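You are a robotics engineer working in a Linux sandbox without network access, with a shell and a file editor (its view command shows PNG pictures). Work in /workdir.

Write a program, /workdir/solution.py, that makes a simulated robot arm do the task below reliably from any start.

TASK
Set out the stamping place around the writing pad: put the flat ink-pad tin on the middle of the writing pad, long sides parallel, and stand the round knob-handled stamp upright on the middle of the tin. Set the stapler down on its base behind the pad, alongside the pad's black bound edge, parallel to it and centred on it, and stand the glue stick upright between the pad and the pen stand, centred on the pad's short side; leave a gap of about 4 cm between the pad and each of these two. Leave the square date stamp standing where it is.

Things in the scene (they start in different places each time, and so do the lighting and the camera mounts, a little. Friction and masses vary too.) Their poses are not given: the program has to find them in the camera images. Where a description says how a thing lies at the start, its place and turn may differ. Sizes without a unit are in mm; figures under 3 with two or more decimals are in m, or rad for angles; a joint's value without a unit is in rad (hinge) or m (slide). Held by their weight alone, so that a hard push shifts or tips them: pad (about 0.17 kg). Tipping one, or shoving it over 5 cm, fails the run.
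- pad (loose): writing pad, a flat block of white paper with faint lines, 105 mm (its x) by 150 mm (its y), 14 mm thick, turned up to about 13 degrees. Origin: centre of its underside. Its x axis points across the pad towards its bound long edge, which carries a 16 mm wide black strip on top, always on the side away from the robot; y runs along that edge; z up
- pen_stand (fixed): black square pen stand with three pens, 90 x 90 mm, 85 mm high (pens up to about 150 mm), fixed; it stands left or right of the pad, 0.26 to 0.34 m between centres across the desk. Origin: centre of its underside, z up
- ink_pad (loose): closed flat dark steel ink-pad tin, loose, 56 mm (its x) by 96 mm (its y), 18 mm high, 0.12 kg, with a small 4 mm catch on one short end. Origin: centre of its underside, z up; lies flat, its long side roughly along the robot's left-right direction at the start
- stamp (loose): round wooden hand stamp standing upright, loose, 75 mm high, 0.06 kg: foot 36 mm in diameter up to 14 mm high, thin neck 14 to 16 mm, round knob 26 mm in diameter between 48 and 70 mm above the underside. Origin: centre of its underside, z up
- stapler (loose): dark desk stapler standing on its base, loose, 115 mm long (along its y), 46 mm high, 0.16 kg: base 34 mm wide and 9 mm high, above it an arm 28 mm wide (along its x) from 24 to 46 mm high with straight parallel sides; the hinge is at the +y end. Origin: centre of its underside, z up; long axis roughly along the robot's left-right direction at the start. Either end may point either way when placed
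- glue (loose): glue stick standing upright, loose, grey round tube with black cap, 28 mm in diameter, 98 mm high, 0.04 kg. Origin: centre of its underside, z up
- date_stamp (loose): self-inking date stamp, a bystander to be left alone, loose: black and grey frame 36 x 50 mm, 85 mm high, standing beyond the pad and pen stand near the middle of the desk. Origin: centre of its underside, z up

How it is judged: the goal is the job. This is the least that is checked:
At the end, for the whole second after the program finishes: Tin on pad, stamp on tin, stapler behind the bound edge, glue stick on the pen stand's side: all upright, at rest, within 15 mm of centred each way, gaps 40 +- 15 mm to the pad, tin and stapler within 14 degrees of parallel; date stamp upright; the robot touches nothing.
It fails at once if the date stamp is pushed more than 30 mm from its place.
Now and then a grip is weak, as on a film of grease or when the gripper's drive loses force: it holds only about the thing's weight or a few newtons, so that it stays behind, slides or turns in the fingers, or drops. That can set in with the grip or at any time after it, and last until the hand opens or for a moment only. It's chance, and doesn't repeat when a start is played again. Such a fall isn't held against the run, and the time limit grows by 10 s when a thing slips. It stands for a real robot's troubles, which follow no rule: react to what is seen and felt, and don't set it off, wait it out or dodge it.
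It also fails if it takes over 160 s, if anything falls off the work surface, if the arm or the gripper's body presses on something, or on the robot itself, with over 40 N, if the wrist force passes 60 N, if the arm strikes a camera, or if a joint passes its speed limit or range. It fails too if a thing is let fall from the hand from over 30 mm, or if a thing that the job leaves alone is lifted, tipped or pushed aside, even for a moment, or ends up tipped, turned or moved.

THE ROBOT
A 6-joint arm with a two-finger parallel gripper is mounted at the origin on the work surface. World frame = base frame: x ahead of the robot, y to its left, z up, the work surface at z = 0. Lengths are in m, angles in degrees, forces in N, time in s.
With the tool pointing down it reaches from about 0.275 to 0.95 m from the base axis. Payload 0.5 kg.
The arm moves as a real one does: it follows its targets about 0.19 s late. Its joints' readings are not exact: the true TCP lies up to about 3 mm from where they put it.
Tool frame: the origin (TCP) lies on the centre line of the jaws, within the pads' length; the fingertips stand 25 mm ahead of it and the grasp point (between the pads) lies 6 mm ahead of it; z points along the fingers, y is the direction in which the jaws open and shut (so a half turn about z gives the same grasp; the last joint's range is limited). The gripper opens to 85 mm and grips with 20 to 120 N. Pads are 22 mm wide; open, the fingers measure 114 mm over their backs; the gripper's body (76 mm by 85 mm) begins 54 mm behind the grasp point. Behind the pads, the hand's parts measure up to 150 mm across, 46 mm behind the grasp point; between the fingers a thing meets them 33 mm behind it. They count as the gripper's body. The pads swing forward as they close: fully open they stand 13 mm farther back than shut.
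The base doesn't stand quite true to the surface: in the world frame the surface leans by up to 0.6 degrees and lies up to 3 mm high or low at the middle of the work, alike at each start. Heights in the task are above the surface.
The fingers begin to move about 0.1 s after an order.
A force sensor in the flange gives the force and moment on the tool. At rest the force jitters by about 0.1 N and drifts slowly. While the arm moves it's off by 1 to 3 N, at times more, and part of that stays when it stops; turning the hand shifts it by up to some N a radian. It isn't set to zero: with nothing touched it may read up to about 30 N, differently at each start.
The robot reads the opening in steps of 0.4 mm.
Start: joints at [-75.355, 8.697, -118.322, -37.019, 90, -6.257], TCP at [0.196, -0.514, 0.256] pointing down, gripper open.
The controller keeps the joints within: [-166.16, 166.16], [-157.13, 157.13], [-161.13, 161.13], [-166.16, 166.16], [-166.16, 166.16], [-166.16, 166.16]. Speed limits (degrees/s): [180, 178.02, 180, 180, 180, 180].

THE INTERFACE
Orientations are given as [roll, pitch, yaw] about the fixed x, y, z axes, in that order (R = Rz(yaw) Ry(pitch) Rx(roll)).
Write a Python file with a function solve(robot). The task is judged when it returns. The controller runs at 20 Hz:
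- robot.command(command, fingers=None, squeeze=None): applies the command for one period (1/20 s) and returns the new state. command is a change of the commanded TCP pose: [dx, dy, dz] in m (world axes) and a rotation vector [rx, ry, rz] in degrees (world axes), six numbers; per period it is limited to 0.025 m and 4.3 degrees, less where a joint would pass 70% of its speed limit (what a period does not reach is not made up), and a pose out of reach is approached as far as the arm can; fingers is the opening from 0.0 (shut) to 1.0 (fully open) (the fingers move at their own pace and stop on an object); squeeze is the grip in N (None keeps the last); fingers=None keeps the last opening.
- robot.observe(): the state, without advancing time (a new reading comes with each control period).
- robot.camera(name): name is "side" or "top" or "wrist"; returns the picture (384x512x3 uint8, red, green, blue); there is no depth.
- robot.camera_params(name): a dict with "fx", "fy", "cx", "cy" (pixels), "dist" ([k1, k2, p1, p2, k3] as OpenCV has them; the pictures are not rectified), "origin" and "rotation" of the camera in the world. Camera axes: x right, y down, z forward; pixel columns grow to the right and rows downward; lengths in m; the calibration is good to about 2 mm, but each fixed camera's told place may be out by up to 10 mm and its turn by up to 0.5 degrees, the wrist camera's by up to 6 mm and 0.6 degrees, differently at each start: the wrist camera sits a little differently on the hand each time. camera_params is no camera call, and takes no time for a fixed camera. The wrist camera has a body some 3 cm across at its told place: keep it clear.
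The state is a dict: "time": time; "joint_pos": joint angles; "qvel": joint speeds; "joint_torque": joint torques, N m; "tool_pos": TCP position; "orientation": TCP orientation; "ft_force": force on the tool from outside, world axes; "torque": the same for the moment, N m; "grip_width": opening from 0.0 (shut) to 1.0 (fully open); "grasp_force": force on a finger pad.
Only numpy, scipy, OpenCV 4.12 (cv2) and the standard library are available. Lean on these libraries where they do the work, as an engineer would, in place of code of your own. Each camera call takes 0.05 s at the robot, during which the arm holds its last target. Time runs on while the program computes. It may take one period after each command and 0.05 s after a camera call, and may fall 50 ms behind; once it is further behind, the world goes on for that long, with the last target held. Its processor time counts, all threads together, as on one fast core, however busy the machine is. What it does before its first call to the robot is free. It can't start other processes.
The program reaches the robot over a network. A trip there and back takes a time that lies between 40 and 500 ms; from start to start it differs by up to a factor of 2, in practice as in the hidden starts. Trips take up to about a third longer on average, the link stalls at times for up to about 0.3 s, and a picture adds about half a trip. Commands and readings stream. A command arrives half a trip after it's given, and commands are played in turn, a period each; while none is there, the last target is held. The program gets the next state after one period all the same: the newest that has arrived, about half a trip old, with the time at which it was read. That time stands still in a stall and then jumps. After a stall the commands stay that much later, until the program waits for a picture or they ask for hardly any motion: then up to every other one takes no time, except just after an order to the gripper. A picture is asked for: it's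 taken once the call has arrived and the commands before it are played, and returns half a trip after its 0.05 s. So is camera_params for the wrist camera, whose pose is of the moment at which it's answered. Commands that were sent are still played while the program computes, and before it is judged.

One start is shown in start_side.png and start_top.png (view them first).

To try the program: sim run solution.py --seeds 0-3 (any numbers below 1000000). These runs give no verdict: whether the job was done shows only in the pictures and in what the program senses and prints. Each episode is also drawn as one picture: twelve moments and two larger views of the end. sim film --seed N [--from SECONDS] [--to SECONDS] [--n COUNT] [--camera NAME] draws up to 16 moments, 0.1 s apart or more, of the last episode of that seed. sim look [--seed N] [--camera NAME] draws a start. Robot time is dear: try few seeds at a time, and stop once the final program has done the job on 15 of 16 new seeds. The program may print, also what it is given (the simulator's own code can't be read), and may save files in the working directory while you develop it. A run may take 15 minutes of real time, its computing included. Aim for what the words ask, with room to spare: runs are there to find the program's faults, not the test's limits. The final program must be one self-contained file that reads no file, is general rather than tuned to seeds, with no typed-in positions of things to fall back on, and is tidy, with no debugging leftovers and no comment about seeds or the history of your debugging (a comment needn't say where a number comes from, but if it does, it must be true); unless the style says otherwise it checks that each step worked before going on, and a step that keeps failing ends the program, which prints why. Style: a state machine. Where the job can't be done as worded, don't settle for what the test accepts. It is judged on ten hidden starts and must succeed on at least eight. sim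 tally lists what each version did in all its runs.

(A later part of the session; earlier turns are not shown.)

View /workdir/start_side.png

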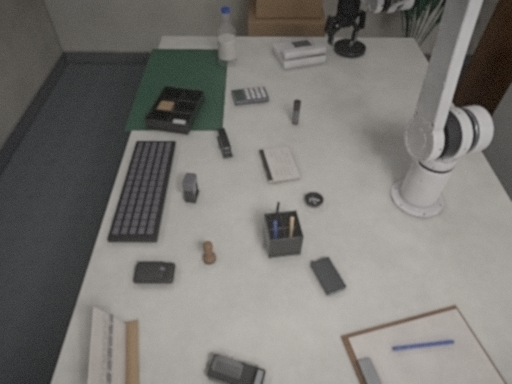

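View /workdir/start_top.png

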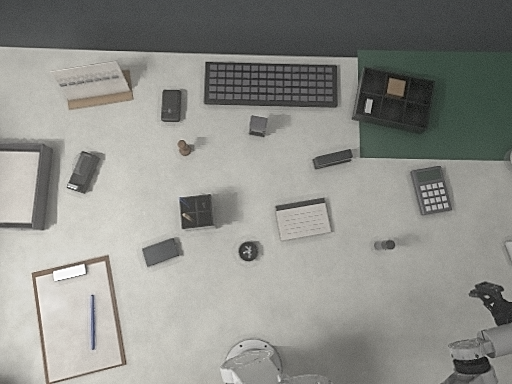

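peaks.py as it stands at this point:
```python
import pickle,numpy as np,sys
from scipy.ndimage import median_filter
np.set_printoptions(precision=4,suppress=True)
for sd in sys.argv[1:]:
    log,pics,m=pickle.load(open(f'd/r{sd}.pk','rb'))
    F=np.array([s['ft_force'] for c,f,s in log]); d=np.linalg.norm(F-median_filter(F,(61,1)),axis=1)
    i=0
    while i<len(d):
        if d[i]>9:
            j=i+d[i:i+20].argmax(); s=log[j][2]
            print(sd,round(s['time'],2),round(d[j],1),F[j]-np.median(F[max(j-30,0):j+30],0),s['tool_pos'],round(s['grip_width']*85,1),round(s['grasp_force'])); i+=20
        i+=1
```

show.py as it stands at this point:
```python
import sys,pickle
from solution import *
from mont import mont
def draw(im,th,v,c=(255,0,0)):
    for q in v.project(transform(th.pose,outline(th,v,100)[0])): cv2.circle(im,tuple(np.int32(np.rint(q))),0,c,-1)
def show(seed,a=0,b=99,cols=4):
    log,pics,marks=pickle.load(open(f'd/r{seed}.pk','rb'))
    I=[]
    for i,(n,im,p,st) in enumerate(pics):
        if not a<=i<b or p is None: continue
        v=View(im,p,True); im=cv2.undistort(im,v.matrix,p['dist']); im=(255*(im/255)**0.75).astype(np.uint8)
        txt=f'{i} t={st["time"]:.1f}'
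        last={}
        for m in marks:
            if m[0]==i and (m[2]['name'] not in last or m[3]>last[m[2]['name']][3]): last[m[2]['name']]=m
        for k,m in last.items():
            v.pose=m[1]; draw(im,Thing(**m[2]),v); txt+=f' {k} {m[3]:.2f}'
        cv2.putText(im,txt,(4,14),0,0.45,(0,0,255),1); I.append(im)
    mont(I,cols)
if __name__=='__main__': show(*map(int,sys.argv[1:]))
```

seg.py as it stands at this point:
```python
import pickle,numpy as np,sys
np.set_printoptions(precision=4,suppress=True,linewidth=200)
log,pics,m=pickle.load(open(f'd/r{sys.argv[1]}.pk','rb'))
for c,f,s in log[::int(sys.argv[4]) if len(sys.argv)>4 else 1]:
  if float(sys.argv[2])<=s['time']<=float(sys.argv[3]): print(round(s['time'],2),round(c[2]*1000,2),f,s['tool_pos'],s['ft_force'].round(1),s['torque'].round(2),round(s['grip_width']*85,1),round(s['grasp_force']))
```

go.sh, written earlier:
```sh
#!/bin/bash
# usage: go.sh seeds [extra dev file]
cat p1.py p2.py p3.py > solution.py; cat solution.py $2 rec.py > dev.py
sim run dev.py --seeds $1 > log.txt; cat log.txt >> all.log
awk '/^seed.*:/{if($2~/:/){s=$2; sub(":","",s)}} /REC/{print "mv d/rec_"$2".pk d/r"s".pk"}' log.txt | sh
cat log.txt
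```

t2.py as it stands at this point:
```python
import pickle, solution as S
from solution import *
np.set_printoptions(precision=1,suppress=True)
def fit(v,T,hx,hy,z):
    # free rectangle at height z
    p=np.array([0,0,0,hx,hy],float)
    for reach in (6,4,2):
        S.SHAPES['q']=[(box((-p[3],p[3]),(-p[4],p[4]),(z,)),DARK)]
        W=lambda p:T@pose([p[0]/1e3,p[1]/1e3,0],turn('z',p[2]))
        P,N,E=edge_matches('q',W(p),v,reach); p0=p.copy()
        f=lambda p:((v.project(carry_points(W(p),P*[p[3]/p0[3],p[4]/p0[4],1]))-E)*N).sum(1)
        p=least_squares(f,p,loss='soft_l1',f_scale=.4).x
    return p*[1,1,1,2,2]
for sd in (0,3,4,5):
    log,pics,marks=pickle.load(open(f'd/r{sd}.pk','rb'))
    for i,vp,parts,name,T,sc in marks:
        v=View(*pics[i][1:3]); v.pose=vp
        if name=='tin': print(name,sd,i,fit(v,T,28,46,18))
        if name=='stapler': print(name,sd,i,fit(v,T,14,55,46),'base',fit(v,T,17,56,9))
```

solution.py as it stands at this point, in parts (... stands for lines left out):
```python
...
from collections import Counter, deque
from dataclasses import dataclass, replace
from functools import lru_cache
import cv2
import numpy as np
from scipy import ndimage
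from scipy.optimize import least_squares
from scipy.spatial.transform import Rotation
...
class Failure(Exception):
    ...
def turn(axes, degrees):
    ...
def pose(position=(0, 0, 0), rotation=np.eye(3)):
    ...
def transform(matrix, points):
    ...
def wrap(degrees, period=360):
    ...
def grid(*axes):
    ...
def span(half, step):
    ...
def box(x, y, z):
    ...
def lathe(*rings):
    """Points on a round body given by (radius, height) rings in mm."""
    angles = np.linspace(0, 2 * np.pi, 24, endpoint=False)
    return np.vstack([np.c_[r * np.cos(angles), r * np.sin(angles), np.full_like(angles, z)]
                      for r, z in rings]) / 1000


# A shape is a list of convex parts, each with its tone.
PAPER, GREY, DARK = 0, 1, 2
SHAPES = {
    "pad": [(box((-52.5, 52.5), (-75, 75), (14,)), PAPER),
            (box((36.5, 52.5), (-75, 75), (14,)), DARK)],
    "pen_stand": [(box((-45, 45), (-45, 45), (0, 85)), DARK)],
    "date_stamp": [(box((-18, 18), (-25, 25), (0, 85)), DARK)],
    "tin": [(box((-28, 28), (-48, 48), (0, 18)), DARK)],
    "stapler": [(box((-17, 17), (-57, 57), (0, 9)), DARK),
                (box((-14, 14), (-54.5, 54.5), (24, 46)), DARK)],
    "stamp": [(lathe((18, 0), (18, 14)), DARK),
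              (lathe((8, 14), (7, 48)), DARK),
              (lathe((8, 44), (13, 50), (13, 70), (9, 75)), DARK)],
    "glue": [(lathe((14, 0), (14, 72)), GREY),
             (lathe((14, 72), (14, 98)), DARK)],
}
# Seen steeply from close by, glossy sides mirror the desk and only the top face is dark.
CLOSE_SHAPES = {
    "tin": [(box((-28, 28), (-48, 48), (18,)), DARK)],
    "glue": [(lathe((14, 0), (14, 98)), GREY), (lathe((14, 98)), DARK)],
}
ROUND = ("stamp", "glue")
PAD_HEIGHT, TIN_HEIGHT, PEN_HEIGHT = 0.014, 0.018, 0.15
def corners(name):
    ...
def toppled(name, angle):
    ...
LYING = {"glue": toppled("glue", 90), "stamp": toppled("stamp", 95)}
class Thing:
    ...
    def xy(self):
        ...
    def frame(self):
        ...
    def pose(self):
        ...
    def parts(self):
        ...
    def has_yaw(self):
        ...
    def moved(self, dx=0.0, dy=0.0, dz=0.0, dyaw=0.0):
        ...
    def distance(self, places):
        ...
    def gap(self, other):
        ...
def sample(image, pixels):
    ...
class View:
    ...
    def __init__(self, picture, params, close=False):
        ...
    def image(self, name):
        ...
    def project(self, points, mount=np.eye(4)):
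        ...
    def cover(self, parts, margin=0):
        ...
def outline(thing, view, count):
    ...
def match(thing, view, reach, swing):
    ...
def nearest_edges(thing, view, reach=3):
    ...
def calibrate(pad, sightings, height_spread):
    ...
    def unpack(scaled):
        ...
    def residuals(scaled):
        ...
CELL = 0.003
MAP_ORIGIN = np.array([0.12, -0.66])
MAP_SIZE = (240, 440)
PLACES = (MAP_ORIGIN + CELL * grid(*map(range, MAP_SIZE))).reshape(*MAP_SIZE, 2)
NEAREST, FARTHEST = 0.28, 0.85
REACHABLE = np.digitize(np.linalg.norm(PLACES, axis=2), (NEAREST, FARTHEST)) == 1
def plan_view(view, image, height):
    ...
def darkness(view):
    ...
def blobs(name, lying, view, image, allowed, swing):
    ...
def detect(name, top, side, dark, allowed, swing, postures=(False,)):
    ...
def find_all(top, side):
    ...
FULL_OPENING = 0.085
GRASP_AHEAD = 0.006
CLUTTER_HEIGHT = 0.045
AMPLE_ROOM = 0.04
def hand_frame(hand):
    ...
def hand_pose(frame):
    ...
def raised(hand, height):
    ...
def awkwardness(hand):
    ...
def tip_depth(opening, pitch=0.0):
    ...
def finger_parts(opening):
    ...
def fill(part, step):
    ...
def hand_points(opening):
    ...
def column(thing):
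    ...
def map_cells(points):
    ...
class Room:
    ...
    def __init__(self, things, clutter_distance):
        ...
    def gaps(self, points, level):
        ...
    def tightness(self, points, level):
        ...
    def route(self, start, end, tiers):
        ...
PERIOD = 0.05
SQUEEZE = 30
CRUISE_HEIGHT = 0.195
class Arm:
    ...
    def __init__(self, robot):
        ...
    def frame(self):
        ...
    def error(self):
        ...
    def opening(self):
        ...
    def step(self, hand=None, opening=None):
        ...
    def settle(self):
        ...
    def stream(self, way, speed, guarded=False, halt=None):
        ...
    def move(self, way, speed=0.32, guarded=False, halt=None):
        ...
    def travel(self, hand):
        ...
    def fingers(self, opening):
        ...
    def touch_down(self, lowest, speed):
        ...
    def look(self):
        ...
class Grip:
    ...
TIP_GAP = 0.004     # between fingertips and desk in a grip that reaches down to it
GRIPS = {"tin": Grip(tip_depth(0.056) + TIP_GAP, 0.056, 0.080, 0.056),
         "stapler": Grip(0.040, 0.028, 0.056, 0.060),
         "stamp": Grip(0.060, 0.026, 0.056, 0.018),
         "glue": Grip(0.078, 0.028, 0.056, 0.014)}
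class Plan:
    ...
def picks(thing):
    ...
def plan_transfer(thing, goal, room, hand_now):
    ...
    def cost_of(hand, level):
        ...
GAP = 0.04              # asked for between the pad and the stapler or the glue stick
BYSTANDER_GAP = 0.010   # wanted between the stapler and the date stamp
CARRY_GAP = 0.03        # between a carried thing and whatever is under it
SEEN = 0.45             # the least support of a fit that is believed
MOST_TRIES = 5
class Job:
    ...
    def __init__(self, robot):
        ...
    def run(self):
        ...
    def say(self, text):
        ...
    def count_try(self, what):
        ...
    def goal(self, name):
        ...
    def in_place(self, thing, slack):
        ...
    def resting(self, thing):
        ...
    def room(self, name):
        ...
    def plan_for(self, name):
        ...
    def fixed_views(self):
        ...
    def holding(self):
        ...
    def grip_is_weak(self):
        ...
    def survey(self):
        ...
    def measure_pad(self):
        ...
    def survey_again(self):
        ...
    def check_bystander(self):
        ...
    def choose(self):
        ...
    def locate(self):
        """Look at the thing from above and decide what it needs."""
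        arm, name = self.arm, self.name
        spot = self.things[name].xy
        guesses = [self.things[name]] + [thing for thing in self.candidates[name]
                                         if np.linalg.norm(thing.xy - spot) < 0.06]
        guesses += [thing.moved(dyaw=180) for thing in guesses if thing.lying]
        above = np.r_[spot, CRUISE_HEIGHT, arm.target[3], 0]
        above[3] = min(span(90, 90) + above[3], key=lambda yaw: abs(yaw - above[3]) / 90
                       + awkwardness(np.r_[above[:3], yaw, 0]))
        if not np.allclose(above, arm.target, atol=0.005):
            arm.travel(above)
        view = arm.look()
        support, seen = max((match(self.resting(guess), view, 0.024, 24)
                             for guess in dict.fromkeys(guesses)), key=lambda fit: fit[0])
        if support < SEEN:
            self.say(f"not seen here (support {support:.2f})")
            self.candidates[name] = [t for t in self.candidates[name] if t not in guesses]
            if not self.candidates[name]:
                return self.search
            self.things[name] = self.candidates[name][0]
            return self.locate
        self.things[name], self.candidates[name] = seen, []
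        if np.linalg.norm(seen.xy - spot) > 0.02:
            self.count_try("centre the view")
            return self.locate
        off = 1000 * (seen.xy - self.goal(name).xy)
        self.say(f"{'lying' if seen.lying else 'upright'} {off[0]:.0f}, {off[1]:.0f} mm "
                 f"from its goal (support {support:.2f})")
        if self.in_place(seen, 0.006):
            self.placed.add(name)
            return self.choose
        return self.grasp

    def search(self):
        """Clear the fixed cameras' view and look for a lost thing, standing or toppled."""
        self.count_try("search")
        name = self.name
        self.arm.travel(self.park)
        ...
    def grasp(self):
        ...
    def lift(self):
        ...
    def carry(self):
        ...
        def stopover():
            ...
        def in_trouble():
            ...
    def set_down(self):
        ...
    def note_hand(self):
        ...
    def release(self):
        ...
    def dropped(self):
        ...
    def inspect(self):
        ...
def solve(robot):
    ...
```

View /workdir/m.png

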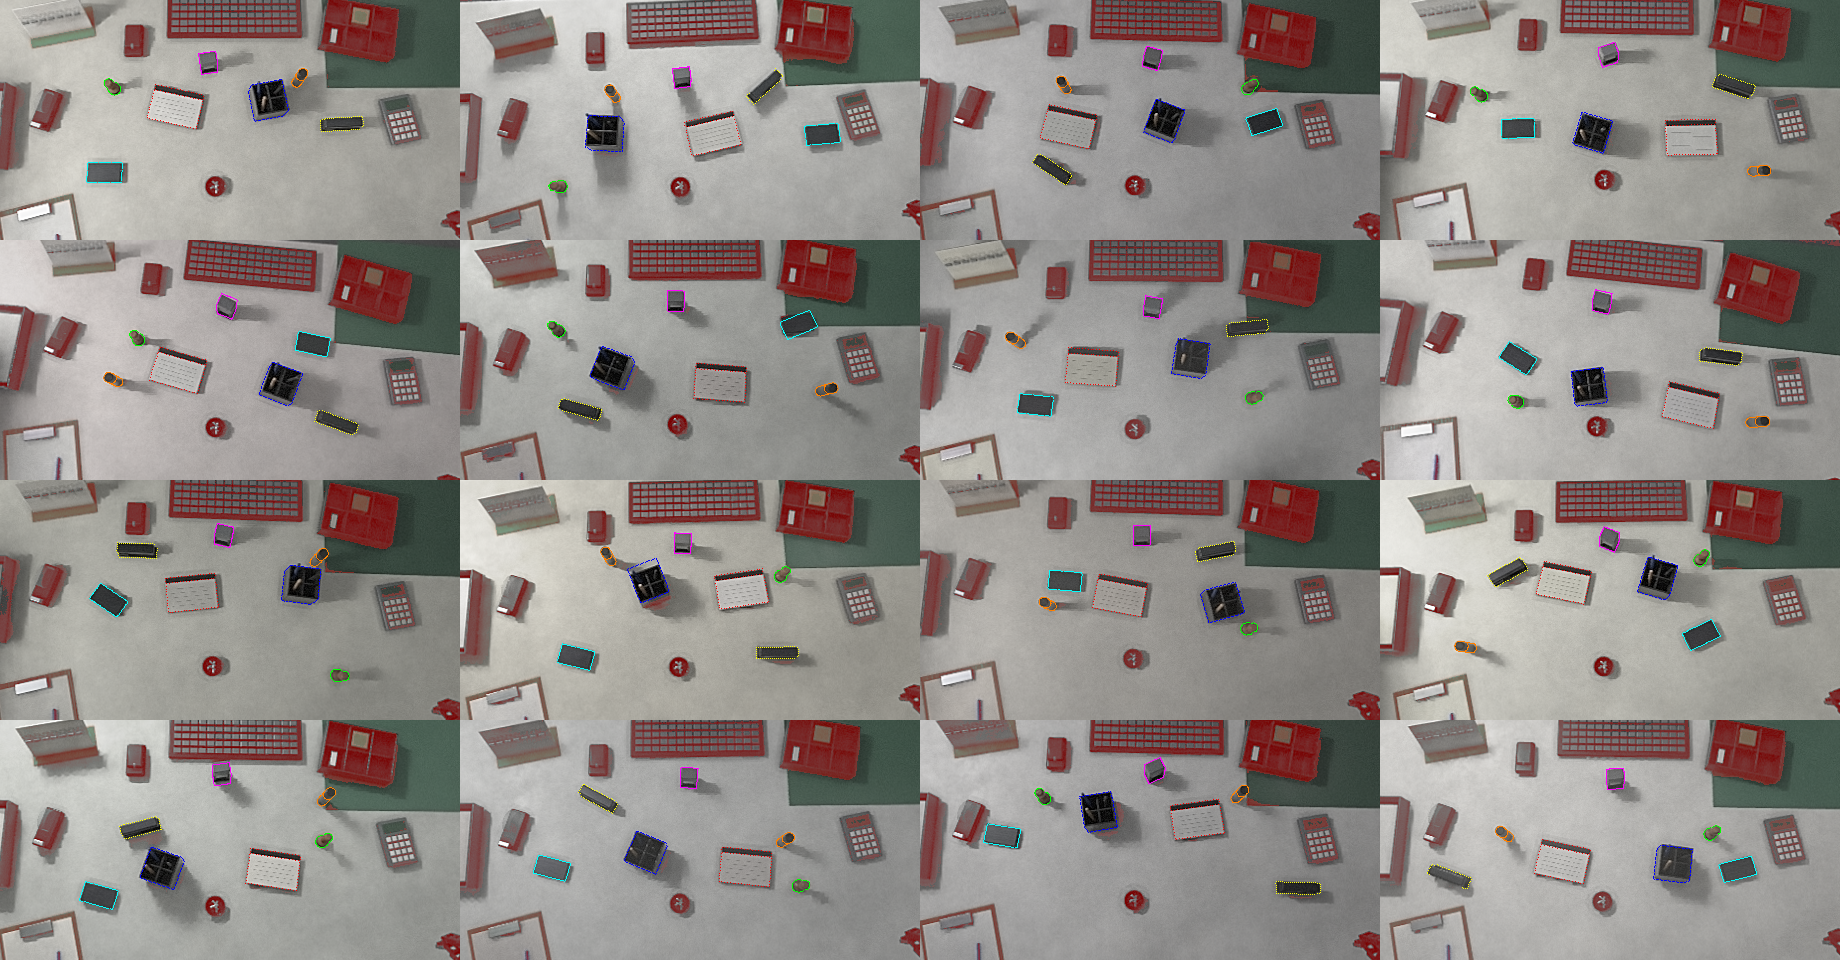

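```bash
cd /workdir; python3 - <<'E'
s=open('solution.py').read()
s=s.replace('''    "glue": [(lathe((14, 0), (14, 98)), GREY), (lathe((14, 98)), DARK)],
''','''    "glue": [(lathe((14, 0), (14, 98)), GREY), (lathe((14, 98)), DARK)],
    "pen_stand": [(box((-45, 45), (-45, 45), (0, 85)), GREY),
                  (box((-45, 45), (-45, 45), (85,)), DARK)],
''')
s=s.replace('''        if self.in_place(seen, 0.006):
            self.placed.add(name)
            return self.choose
        return self.grasp
''','''        if self.in_place(seen, 0.006):
            self.placed.add(name)
            return self.choose
        stand = self.things["pen_stand"]
        if stand.distance(seen.xy) < 0.12:
            support, stand = match(stand, view, 0.02, 8)
            if support > SEEN:
                self.things["pen_stand"] = stand
        return self.grasp
''')
open('solution.py','w').write(s)
E
./go.sh 0; ./go.sh 10; python3 peaks.py 0 10; python3 show.py 0 5 25
```

View /workdir/m.png

```text
seed 0: ran (94.1 s, 1.93 s of it while the program computed)
  peaks (forces smoothed over 0.04 s; joint_speed as a share of its limit): {'wrist_N': 18.72, 'joint_speed': 0.38}
  printed:
       0.0 s  pad: survey
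       0.0 s  pad: measure_pad
      14.4 s  pad: check_bystander
      15.8 s  date_stamp: no good close fit; keeping the top camera's
      15.8 s  date_stamp: choose
      18.5 s  tin: locate
      18.5 s  tin: upright -196, 200 mm from its goal (support 0.72)
      18.5 s  tin: grasp
      24.7 s  tin: lift
      25.9 s  tin: carry
      29.1 s  tin: set_down
      33.0 s  tin: release
      35.7 s  tin: locate
      35.7 s  tin: upright 3, 3 mm from its goal (support 0.76)
      35.7 s  tin: choose
      37.7 s  stamp: locate
      37.7 s  stamp: upright 55, 185 mm from its goal (support 0.76)
      37.7 s  stamp: grasp
      41.0 s  stamp: lift
      42.1 s  stamp: carry
      44.8 s  stamp: set_down
      48.6 s  stamp: release
      50.9 s  stamp: locate
      50.9 s  stamp: upright 1, 0 mm from its goal (support 0.82)
      50.9 s  stamp: choose
      53.4 s  glue: locate
      53.4 s  glue: upright 103, -238 mm from its goal (support 0.55)
      53.4 s  glue: grasp
      56.6 s  glue: lift
      57.9 s  glue: carry
      62.4 s  glue: set_down
      66.4 s  glue: release
      68.7 s  glue: locate
      68.7 s  glue: upright 3, -0 mm from its goal (support 0.64)
      68.7 s  glue: choose
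      71.0 s  stapler: locate
      71.0 s  stapler: upright -162, -464 mm from its goal (support 0.72)
      71.0 s  stapler: grasp
      74.4 s  stapler: lift
      76.0 s  stapler: carry
      81.5 s  stapler: set_down
      86.7 s  stapler: release
      89.2 s  stapler: locate
      89.9 s  stapler: upright -5, -3 mm from its goal (support 0.67)
      89.9 s  stapler: choose
      89.9 s  stapler: inspect
      92.4 s  pad: everything is in place
    REC 3172543
seed 0 drawn, picture: /workdir/pics/film_42_0.png
1 run
seed 10: ran (92.71 s, 1.61 s of it while the program computed)
  peaks (forces smoothed over 0.04 s; joint_speed as a share of its limit): {'wrist_N': 16.49, 'joint_speed': 0.43}
  printed:
       0.0 s  pad: survey
       0.0 s  pad: measure_pad
      13.6 s  pad: check_bystander
      15.1 s  date_stamp: no good close fit; keeping the top camera's
      15.1 s  date_stamp: choose
      17.4 s  glue: locate
      17.4 s  glue: upright -21, 339 mm from its goal (support 0.58)
      17.4 s  glue: grasp
      20.4 s  glue: lift
      21.6 s  glue: carry
      25.7 s  glue: set_down
      29.7 s  glue: release
      32.0 s  glue: locate
      32.0 s  glue: upright 2, -0 mm from its goal (support 0.58)
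      32.0 s  glue: choose
      34.2 s  tin: locate
      34.2 s  tin: upright 38, 172 mm from its goal (support 0.72)
      34.2 s  tin: grasp
      40.9 s  tin: lift
      42.0 s  tin: carry
      44.3 s  tin: set_down
      48.0 s  tin: release
      50.5 s  tin: locate
      50.5 s  tin: upright 2, -0 mm from its goal (support 0.68)
      50.5 s  tin: choose
      52.9 s  stamp: locate
      52.9 s  stamp: upright -91, -387 mm from its goal (support 0.67)
      52.9 s  stamp: grasp
      57.0 s  stamp: lift
      58.2 s  stamp: carry
      63.5 s  stamp: set_down
      67.2 s  stamp: release
      69.5 s  stamp: locate
      69.5 s  stamp: upright 0, 0 mm from its goal (support 0.72)
      69.5 s  stamp: choose
      71.7 s  stapler: locate
      71.7 s  stapler: upright 36, -271 mm from its goal (support 0.71)
      71.7 s  stapler: grasp
      74.9 s  stapler: lift
      76.1 s  stapler: carry
      79.7 s  stapler: set_down
      85.5 s  stapler: release
      88.0 s  stapler: locate
      88.8 s  stapler: upright 1, -1 mm from its goal (support 0.69)
      88.8 s  stapler: choose
      88.8 s  stapler: inspect
      91.2 s  pad: everything is in place
    REC 3342649
seed 10 drawn, picture: /workdir/pics/film_43_10.png
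1 run
0 13.29 9.3 [-3.3809 -0.6104  8.6288] [0.5605 0.139  0.0363] 0.0 4
0 23.37 18.0 [-6.3249 -5.9791 15.7316] [0.3636 0.3388 0.0144] 80.1 8
0 32.86 17.1 [-5.8982 -0.9793 16.061 ] [0.5614 0.1394 0.0375] 54.9 34
0 48.72 16.6 [-4.4557 -1.0901 15.9057] [0.5637 0.1423 0.0963] 24.4 31
0 66.42 19.4 [-2.8738  0.0412 19.2019] [0.5356 0.0125 0.0841] 27.3 33
0 83.46 9.9 [-1.3577  2.1931  9.5938] [0.6728 0.1376 0.0912] 27.3 34
10 12.44 10.5 [-3.3668 -0.4275  9.9627] [0.5142 0.0662 0.0367] 0.0 5
10 29.81 16.8 [-2.1376  0.5133 16.623 ] [ 0.4966 -0.0618  0.0816] 27.3 32
10 39.45 13.3 [-6.3888 -2.7701 11.2884] [0.5518 0.2387 0.0121] 80.1 6
10 47.78 17.9 [-5.15    0.2454 17.1456] [0.515  0.0662 0.0379] 54.9 35
10 67.38 14.8 [-3.3582  0.1397 14.416 ] [0.516  0.0658 0.0967] 24.4 31
```

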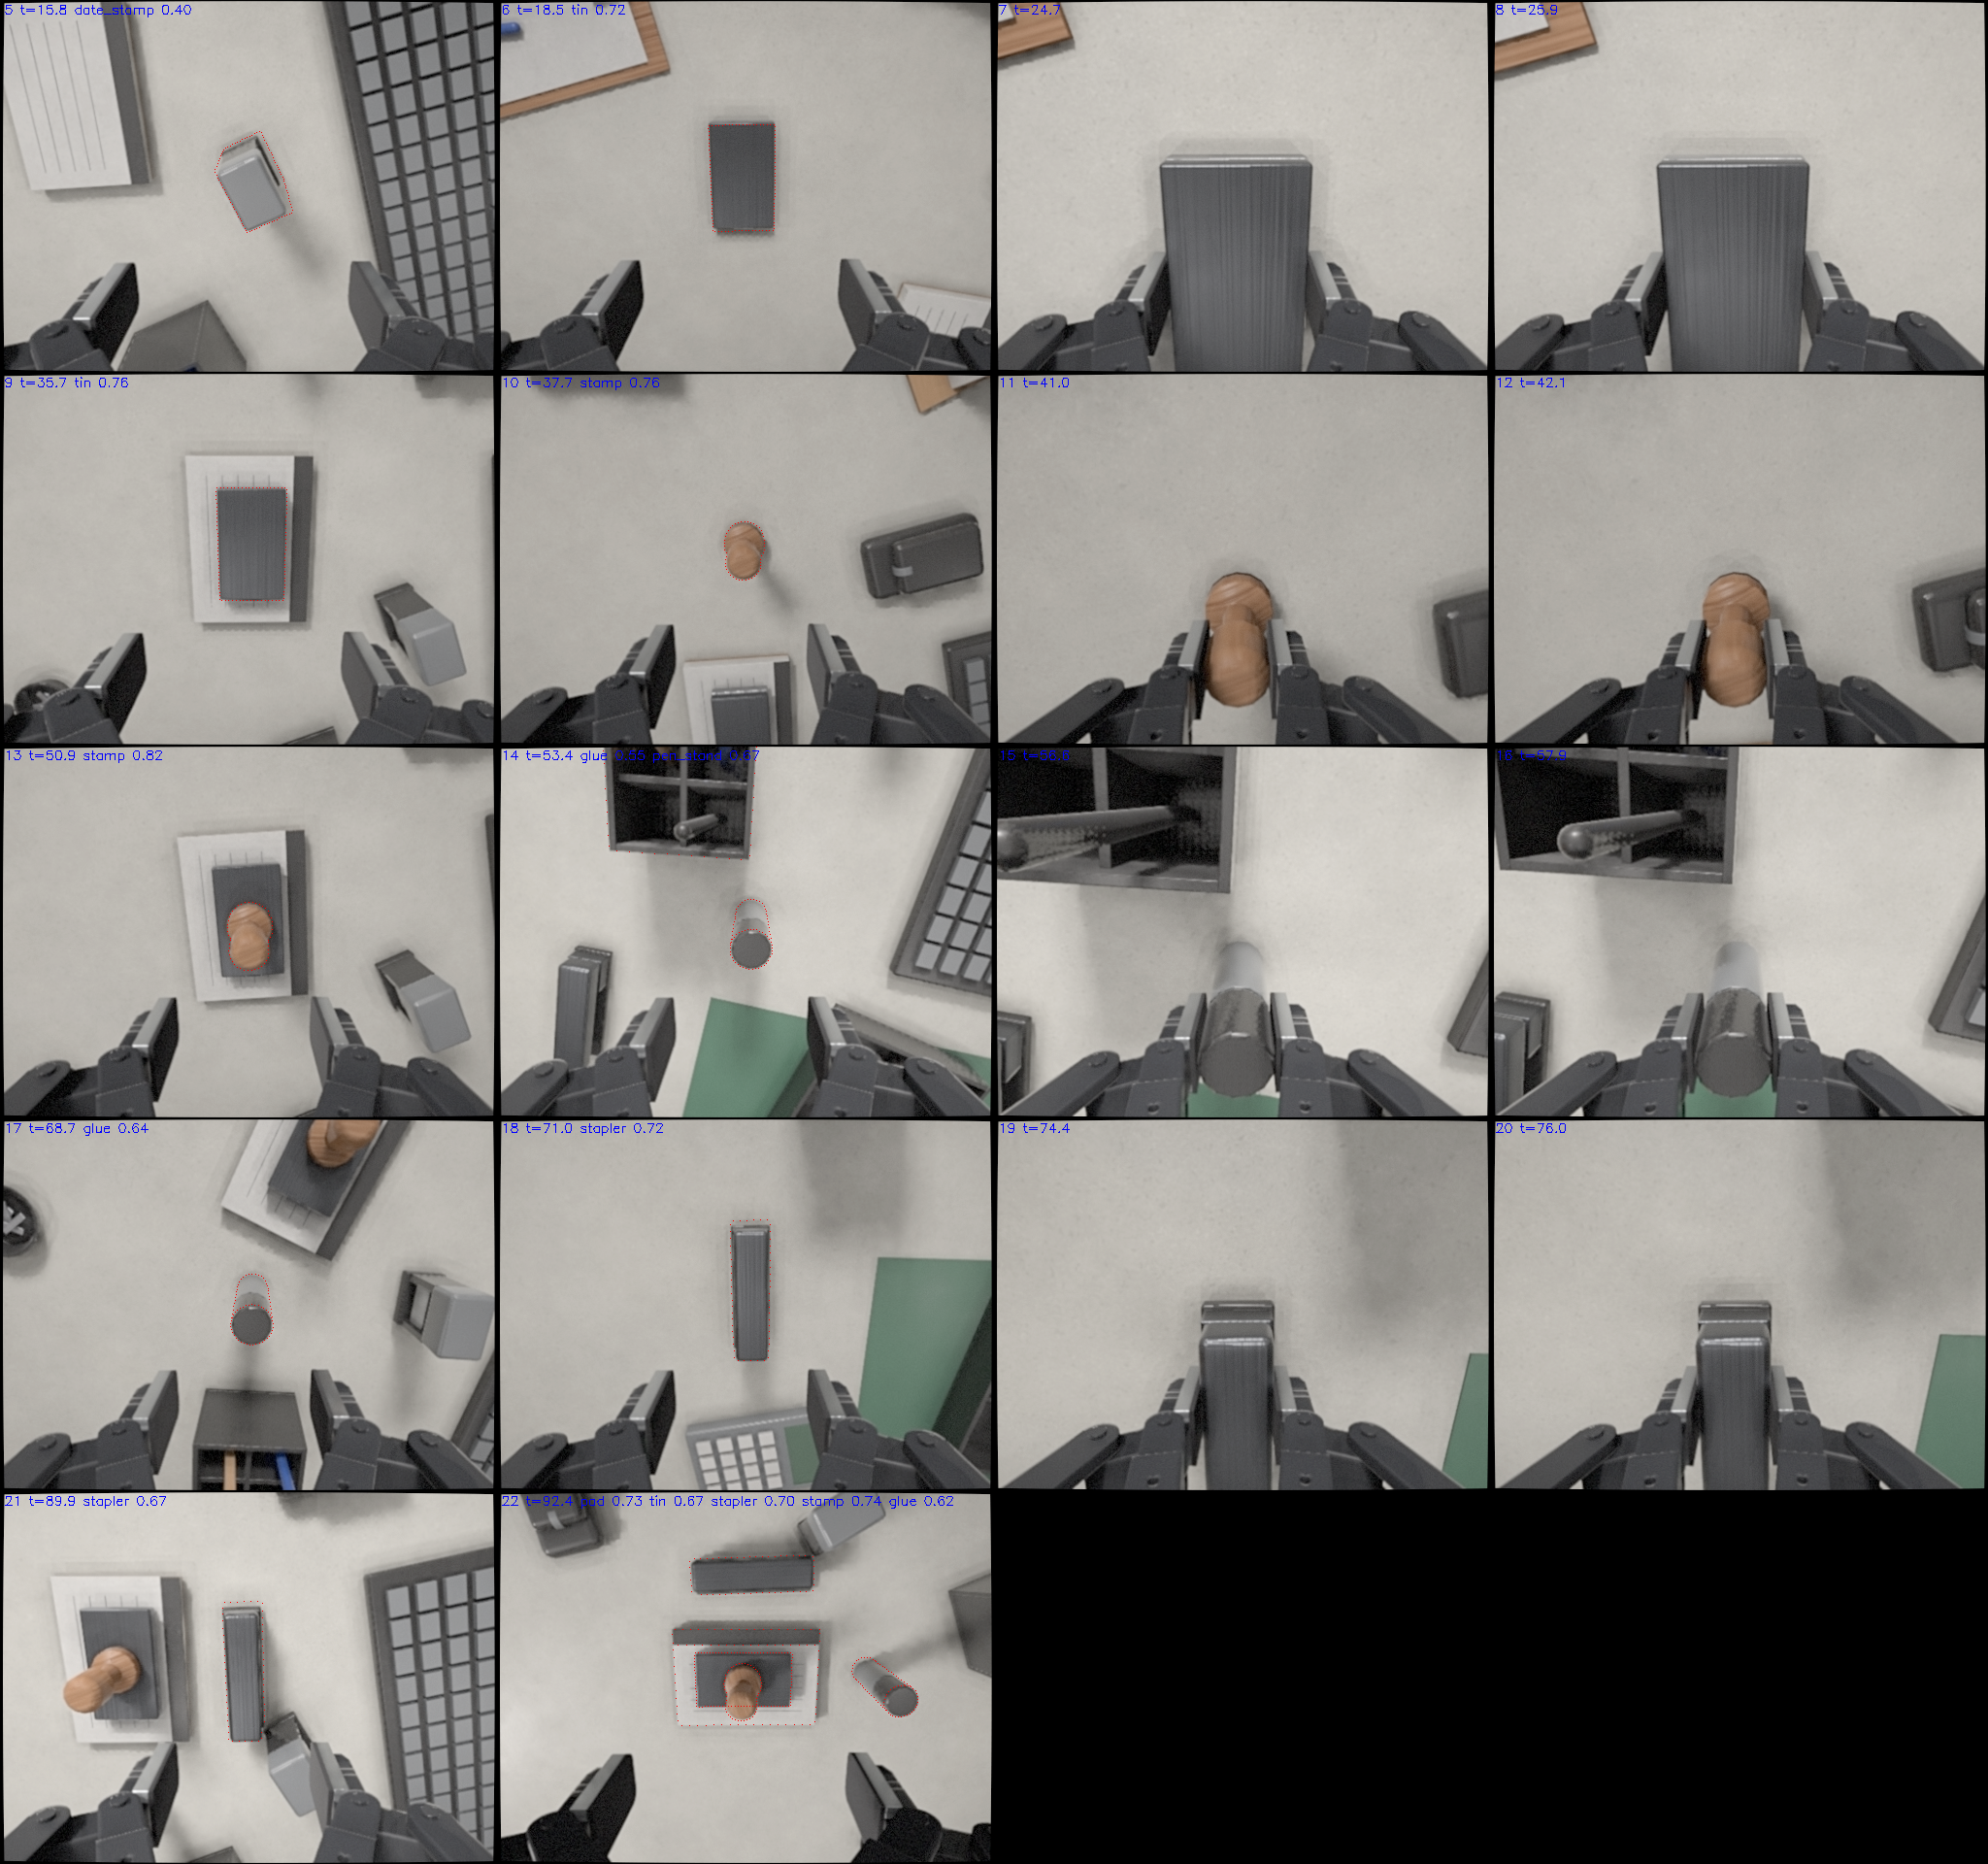

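```bash
cd /workdir; cat > t2.py <<'E'
import pickle, solution as S
from show import *
np.set_printoptions(precision=1,suppress=True)
def views(sd):
    log,pics,marks=pickle.load(open(f'd/r{sd}.pk','rb'))
    m=[m for m in marks if m[0]==5][0]; v=View(*pics[5][1:3]); mount=np.linalg.inv(v.pose)@m[1]
    V=[]
    for n,im,p,st in pics:
        v=View(im,p,n=='wrist'); v.rgb=cv2.undistort(im,v.matrix,p['dist'])
        if n=='wrist': v.pose=v.pose@mount
        V.append(v)
    return V,marks
def fit(vs,th,hx,hy,z,free_z=False):
    p=np.array([0,0,0,hx,hy,z],float)
    for reach in (6,4,2):
        S.SHAPES['q']=[(box((-p[3],p[3]),(-p[4],p[4]),(p[5],)),DARK)]
        W=lambda p:replace(th,name='q').moved(p[0]/1e3,p[1]/1e3,0,p[2])
        M=[nearest_edges(W(p),v,reach) for v in vs]; p0=p.copy()
        f=lambda p:np.concatenate([((v.project(transform(W(p).pose,P*[p[3]/p0[3],p[4]/p0[4],p[5]/p0[5]]))-E)*N).sum(1) for v,(P,N,E) in zip(vs,M)]+[[(p[5]-z)*(0.01 if free_z else 100)]])
        p=least_squares(f,p,loss='soft_l1',f_scale=.4).x
    return W(p),p[3:]*[2,2,1]
if __name__=='__main__':
  I=[]
  for sd in (0,10):
    V,marks=views(sd)
    d=Thing(**[m for m in marks if m[2]['name']=='date_stamp'][0][2]); print(d)
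    t,sz=fit([V[5]],d,17,23,85); print(t,sz)
    if sd==0:
        print(*fit([V[5],V[9],V[13],V[4]],t,16,23,85,True))
        for i in (9,13,21): print(i,*fit([V[i]],t,16,23,85))
    pad=Thing(**[m for m in marks if m[2]['name']=='pad'][-1][2]); print(pad)
    g=Thing('stapler',*transform(pad.frame,[.1095,0,0]),pad.yaw); t=replace(t,name='date_stamp'); print(g,'gap',g.gap(t))
    for i in ((5,9,21,22) if sd==0 else (5,22,4,3)):
        im=(255*(V[i].rgb/255)**.7).astype(np.uint8); draw(im,t,V[i]); draw(im,g,V[i],(0,0,255))
        c=V[i].project(t.frame[:3,3]+[0,0,.04]).astype(int); c=np.clip(c,80,[432,304])
        I.append(cv2.resize(im[c[1]-80:c[1]+80,c[0]-80:c[0]+80],None,fx=3,fy=3,interpolation=cv2.INTER_CUBIC))
  mont(I,4)
E
python3 t2.py; python3 seg.py 0 82.5 85 2
```

View /workdir/m.png

```text
Thing(name='date_stamp', x=np.float64(0.6899393687731116), y=np.float64(0.04379750873829964), z=np.float64(-0.0026199950873444897), yaw=np.float64(10.869426614450013), lying=False)
Thing(name='q', x=np.float64(0.6902292615535807), y=np.float64(0.04175118834093791), z=np.float64(-0.0026199950873444897), yaw=np.float64(10.938551293034013), lying=False) [36.6 44.7 85. ]
Thing(name='q', x=np.float64(0.6881137641297994), y=np.float64(0.04029864468554751), z=np.float64(-0.0026199950873444897), yaw=np.float64(10.763366547504454), lying=False) [33.7 45.6 79.9]
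9 Thing(name='q', x=np.float64(0.686030508826737), y=np.float64(0.04428841261847438), z=np.float64(-0.0026199950873444897), yaw=np.float64(10.86192015023544), lying=False) [33.1 44.7 85. ]
13 Thing(name='q', x=np.float64(0.6862039513205439), y=np.float64(0.044353064607691284), z=np.float64(-0.0026199950873444897), yaw=np.float64(10.797508074769304), lying=False) [32.9 44.7 85. ]
21 Thing(name='q', x=np.float64(0.6933349659386012), y=np.float64(0.03533303400100975), z=np.float64(-0.0026199950873444897), yaw=np.float64(19.918763790607645), lying=False) [36.5 40.9 85. ]
Thing(name='pad', x=np.float64(0.5594280443146189), y=np.float64(0.1395832230240139), z=np.float64(-0.0026199950873444897), yaw=np.float64(-11.422532343140235), lying=False)
Thing(name='stapler', x=np.float64(0.6667592180436818), y=np.float64(0.11789753313547849), z=np.float64(-0.0026199950873444897), yaw=np.float64(-11.422532343140235), lying=False) gap 0.0
Thing(name='date_stamp', x=np.float64(0.6951509793471321), y=np.float64(0.010460135064825871), z=np.float64(-0.0022451127453807385), yaw=np.float64(5.237193315697217), lying=False)
Thing(name='q', x=np.float64(0.6953106361848058), y=np.float64(0.00789871132830572), z=np.float64(-0.0022451127453807385), yaw=np.float64(4.963158208905683), lying=False) [36.  44.6 85. ]
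Thing(name='pad', x=np.float64(0.5132199923407068), y=np.float64(0.06592124521319309), z=np.float64(-0.0022451127453807385), yaw=np.float64(-8.009177567541544), lying=False)
Thing(name='stapler', x=np.float64(0.621651903439756), y=np.float64(0.05066442197216742), z=np.float64(-0.0022451127453807385), yaw=np.float64(-8.009177567541544), lying=False) gap 0.03874623957750997
82.56 -3.0 None [0.6709 0.137  0.1422] [-2.7 -5.7 -8.5] [-0.17  0.02  0.05] 27.3 30
82.66 -3.0 None [0.6709 0.137  0.1362] [-2.8 -4.6 -9.1] [-0.17  0.02  0.05] 27.3 30
82.76 -3.0 None [0.6709 0.137  0.1302] [-2.5 -5.4 -9. ] [-0.17  0.02  0.05] 27.3 30
82.86 -3.0 None [0.6716 0.1372 0.1251] [-3.2 -3.7 -4. ] [-0.3   0.24 -0.03] 27.3 30
82.96 -3.0 None [0.6723 0.1375 0.1202] [-3.4 -3.3 -2.7] [-0.33  0.16  0.  ] 27.3 31
83.06 -3.0 None [0.6724 0.1376 0.1143] [-2.8 -2.8 -2. ] [-0.35  0.09  0.04] 27.3 31
83.16 -3.0 None [0.6725 0.1376 0.1084] [-2.2 -3.  -1.2] [-0.37  0.11  0.01] 27.3 32
83.26 -2.57 None [0.6726 0.1377 0.1025] [-2.4 -2.9 -1.1] [-0.42  0.15  0.  ] 27.3 32
83.36 -1.71 None [0.6727 0.1376 0.0967] [-3.5 -4.  -0.8] [-0.57  0.23 -0.03] 27.3 33
83.46 -0.86 None [0.6728 0.1376 0.0912] [-4.  -2.6  0.6] [-0.54  0.24 -0.03] 27.3 34
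83.56 -0.0 None [0.6727 0.1376 0.0865] [-2.4 -2.5 -2.5] [-0.34  0.08  0.  ] 27.3 34
83.66 0.0 None [0.6703 0.1373 0.0806] [-2.7 -5.4 -9.1] [-0.18  0.04  0.04] 27.3 33
83.76 0.0 None [0.6694 0.1372 0.078 ] [-2.4 -4.7 -9.4] [-0.19  0.01  0.04] 27.3 33
83.86 0.0 None [0.6697 0.1372 0.078 ] [-2.6 -4.7 -9.2] [-0.17  0.02  0.05] 27.3 33
83.96 0.0 None [0.6698 0.1372 0.0781] [-2.6 -4.9 -9. ] [-0.18  0.01  0.06] 27.3 33
84.06 -0.6 None [0.6698 0.1372 0.0782] [-2.4 -5.  -9.1] [-0.17  0.03  0.05] 27.3 33
84.16 -0.6 None [0.6699 0.1372 0.0782] [-2.7 -4.9 -9.2] [-0.17  0.03  0.06] 27.3 33
84.26 -0.6 None [0.67   0.1373 0.0783] [-2.5 -4.7 -9.2] [-0.17  0.03  0.05] 27.3 33
84.36 -0.6 None [0.6701 0.1373 0.0777] [-2.7 -4.7 -9.2] [-0.17  0.03  0.06] 27.3 33
84.46 -0.6 None [0.67   0.1373 0.0763] [-2.6 -4.7 -8.7] [-0.17  0.02  0.05] 27.3 33
84.56 -0.6 None [0.67   0.1374 0.0749] [-2.9 -4.9 -9. ] [-0.17  0.03  0.06] 27.3 33
84.66 -0.6 None [0.67   0.1374 0.0737] [-2.2 -5.4 -8.9] [-0.19  0.02  0.06] 27.3 33
84.76 -0.6 None [0.67   0.1374 0.0725] [-2.4 -5.  -9.3] [-0.18  0.01  0.07] 27.3 33
84.86 -0.6 None [0.67   0.1374 0.0713] [-2.7 -4.7 -8.8] [-0.18  0.03  0.06] 27.3 33
84.96 -0.6 None [0.6702 0.1374 0.0703] [-2.1 -5.3 -9.3] [-0.19  0.02  0.05] 27.3 33
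```

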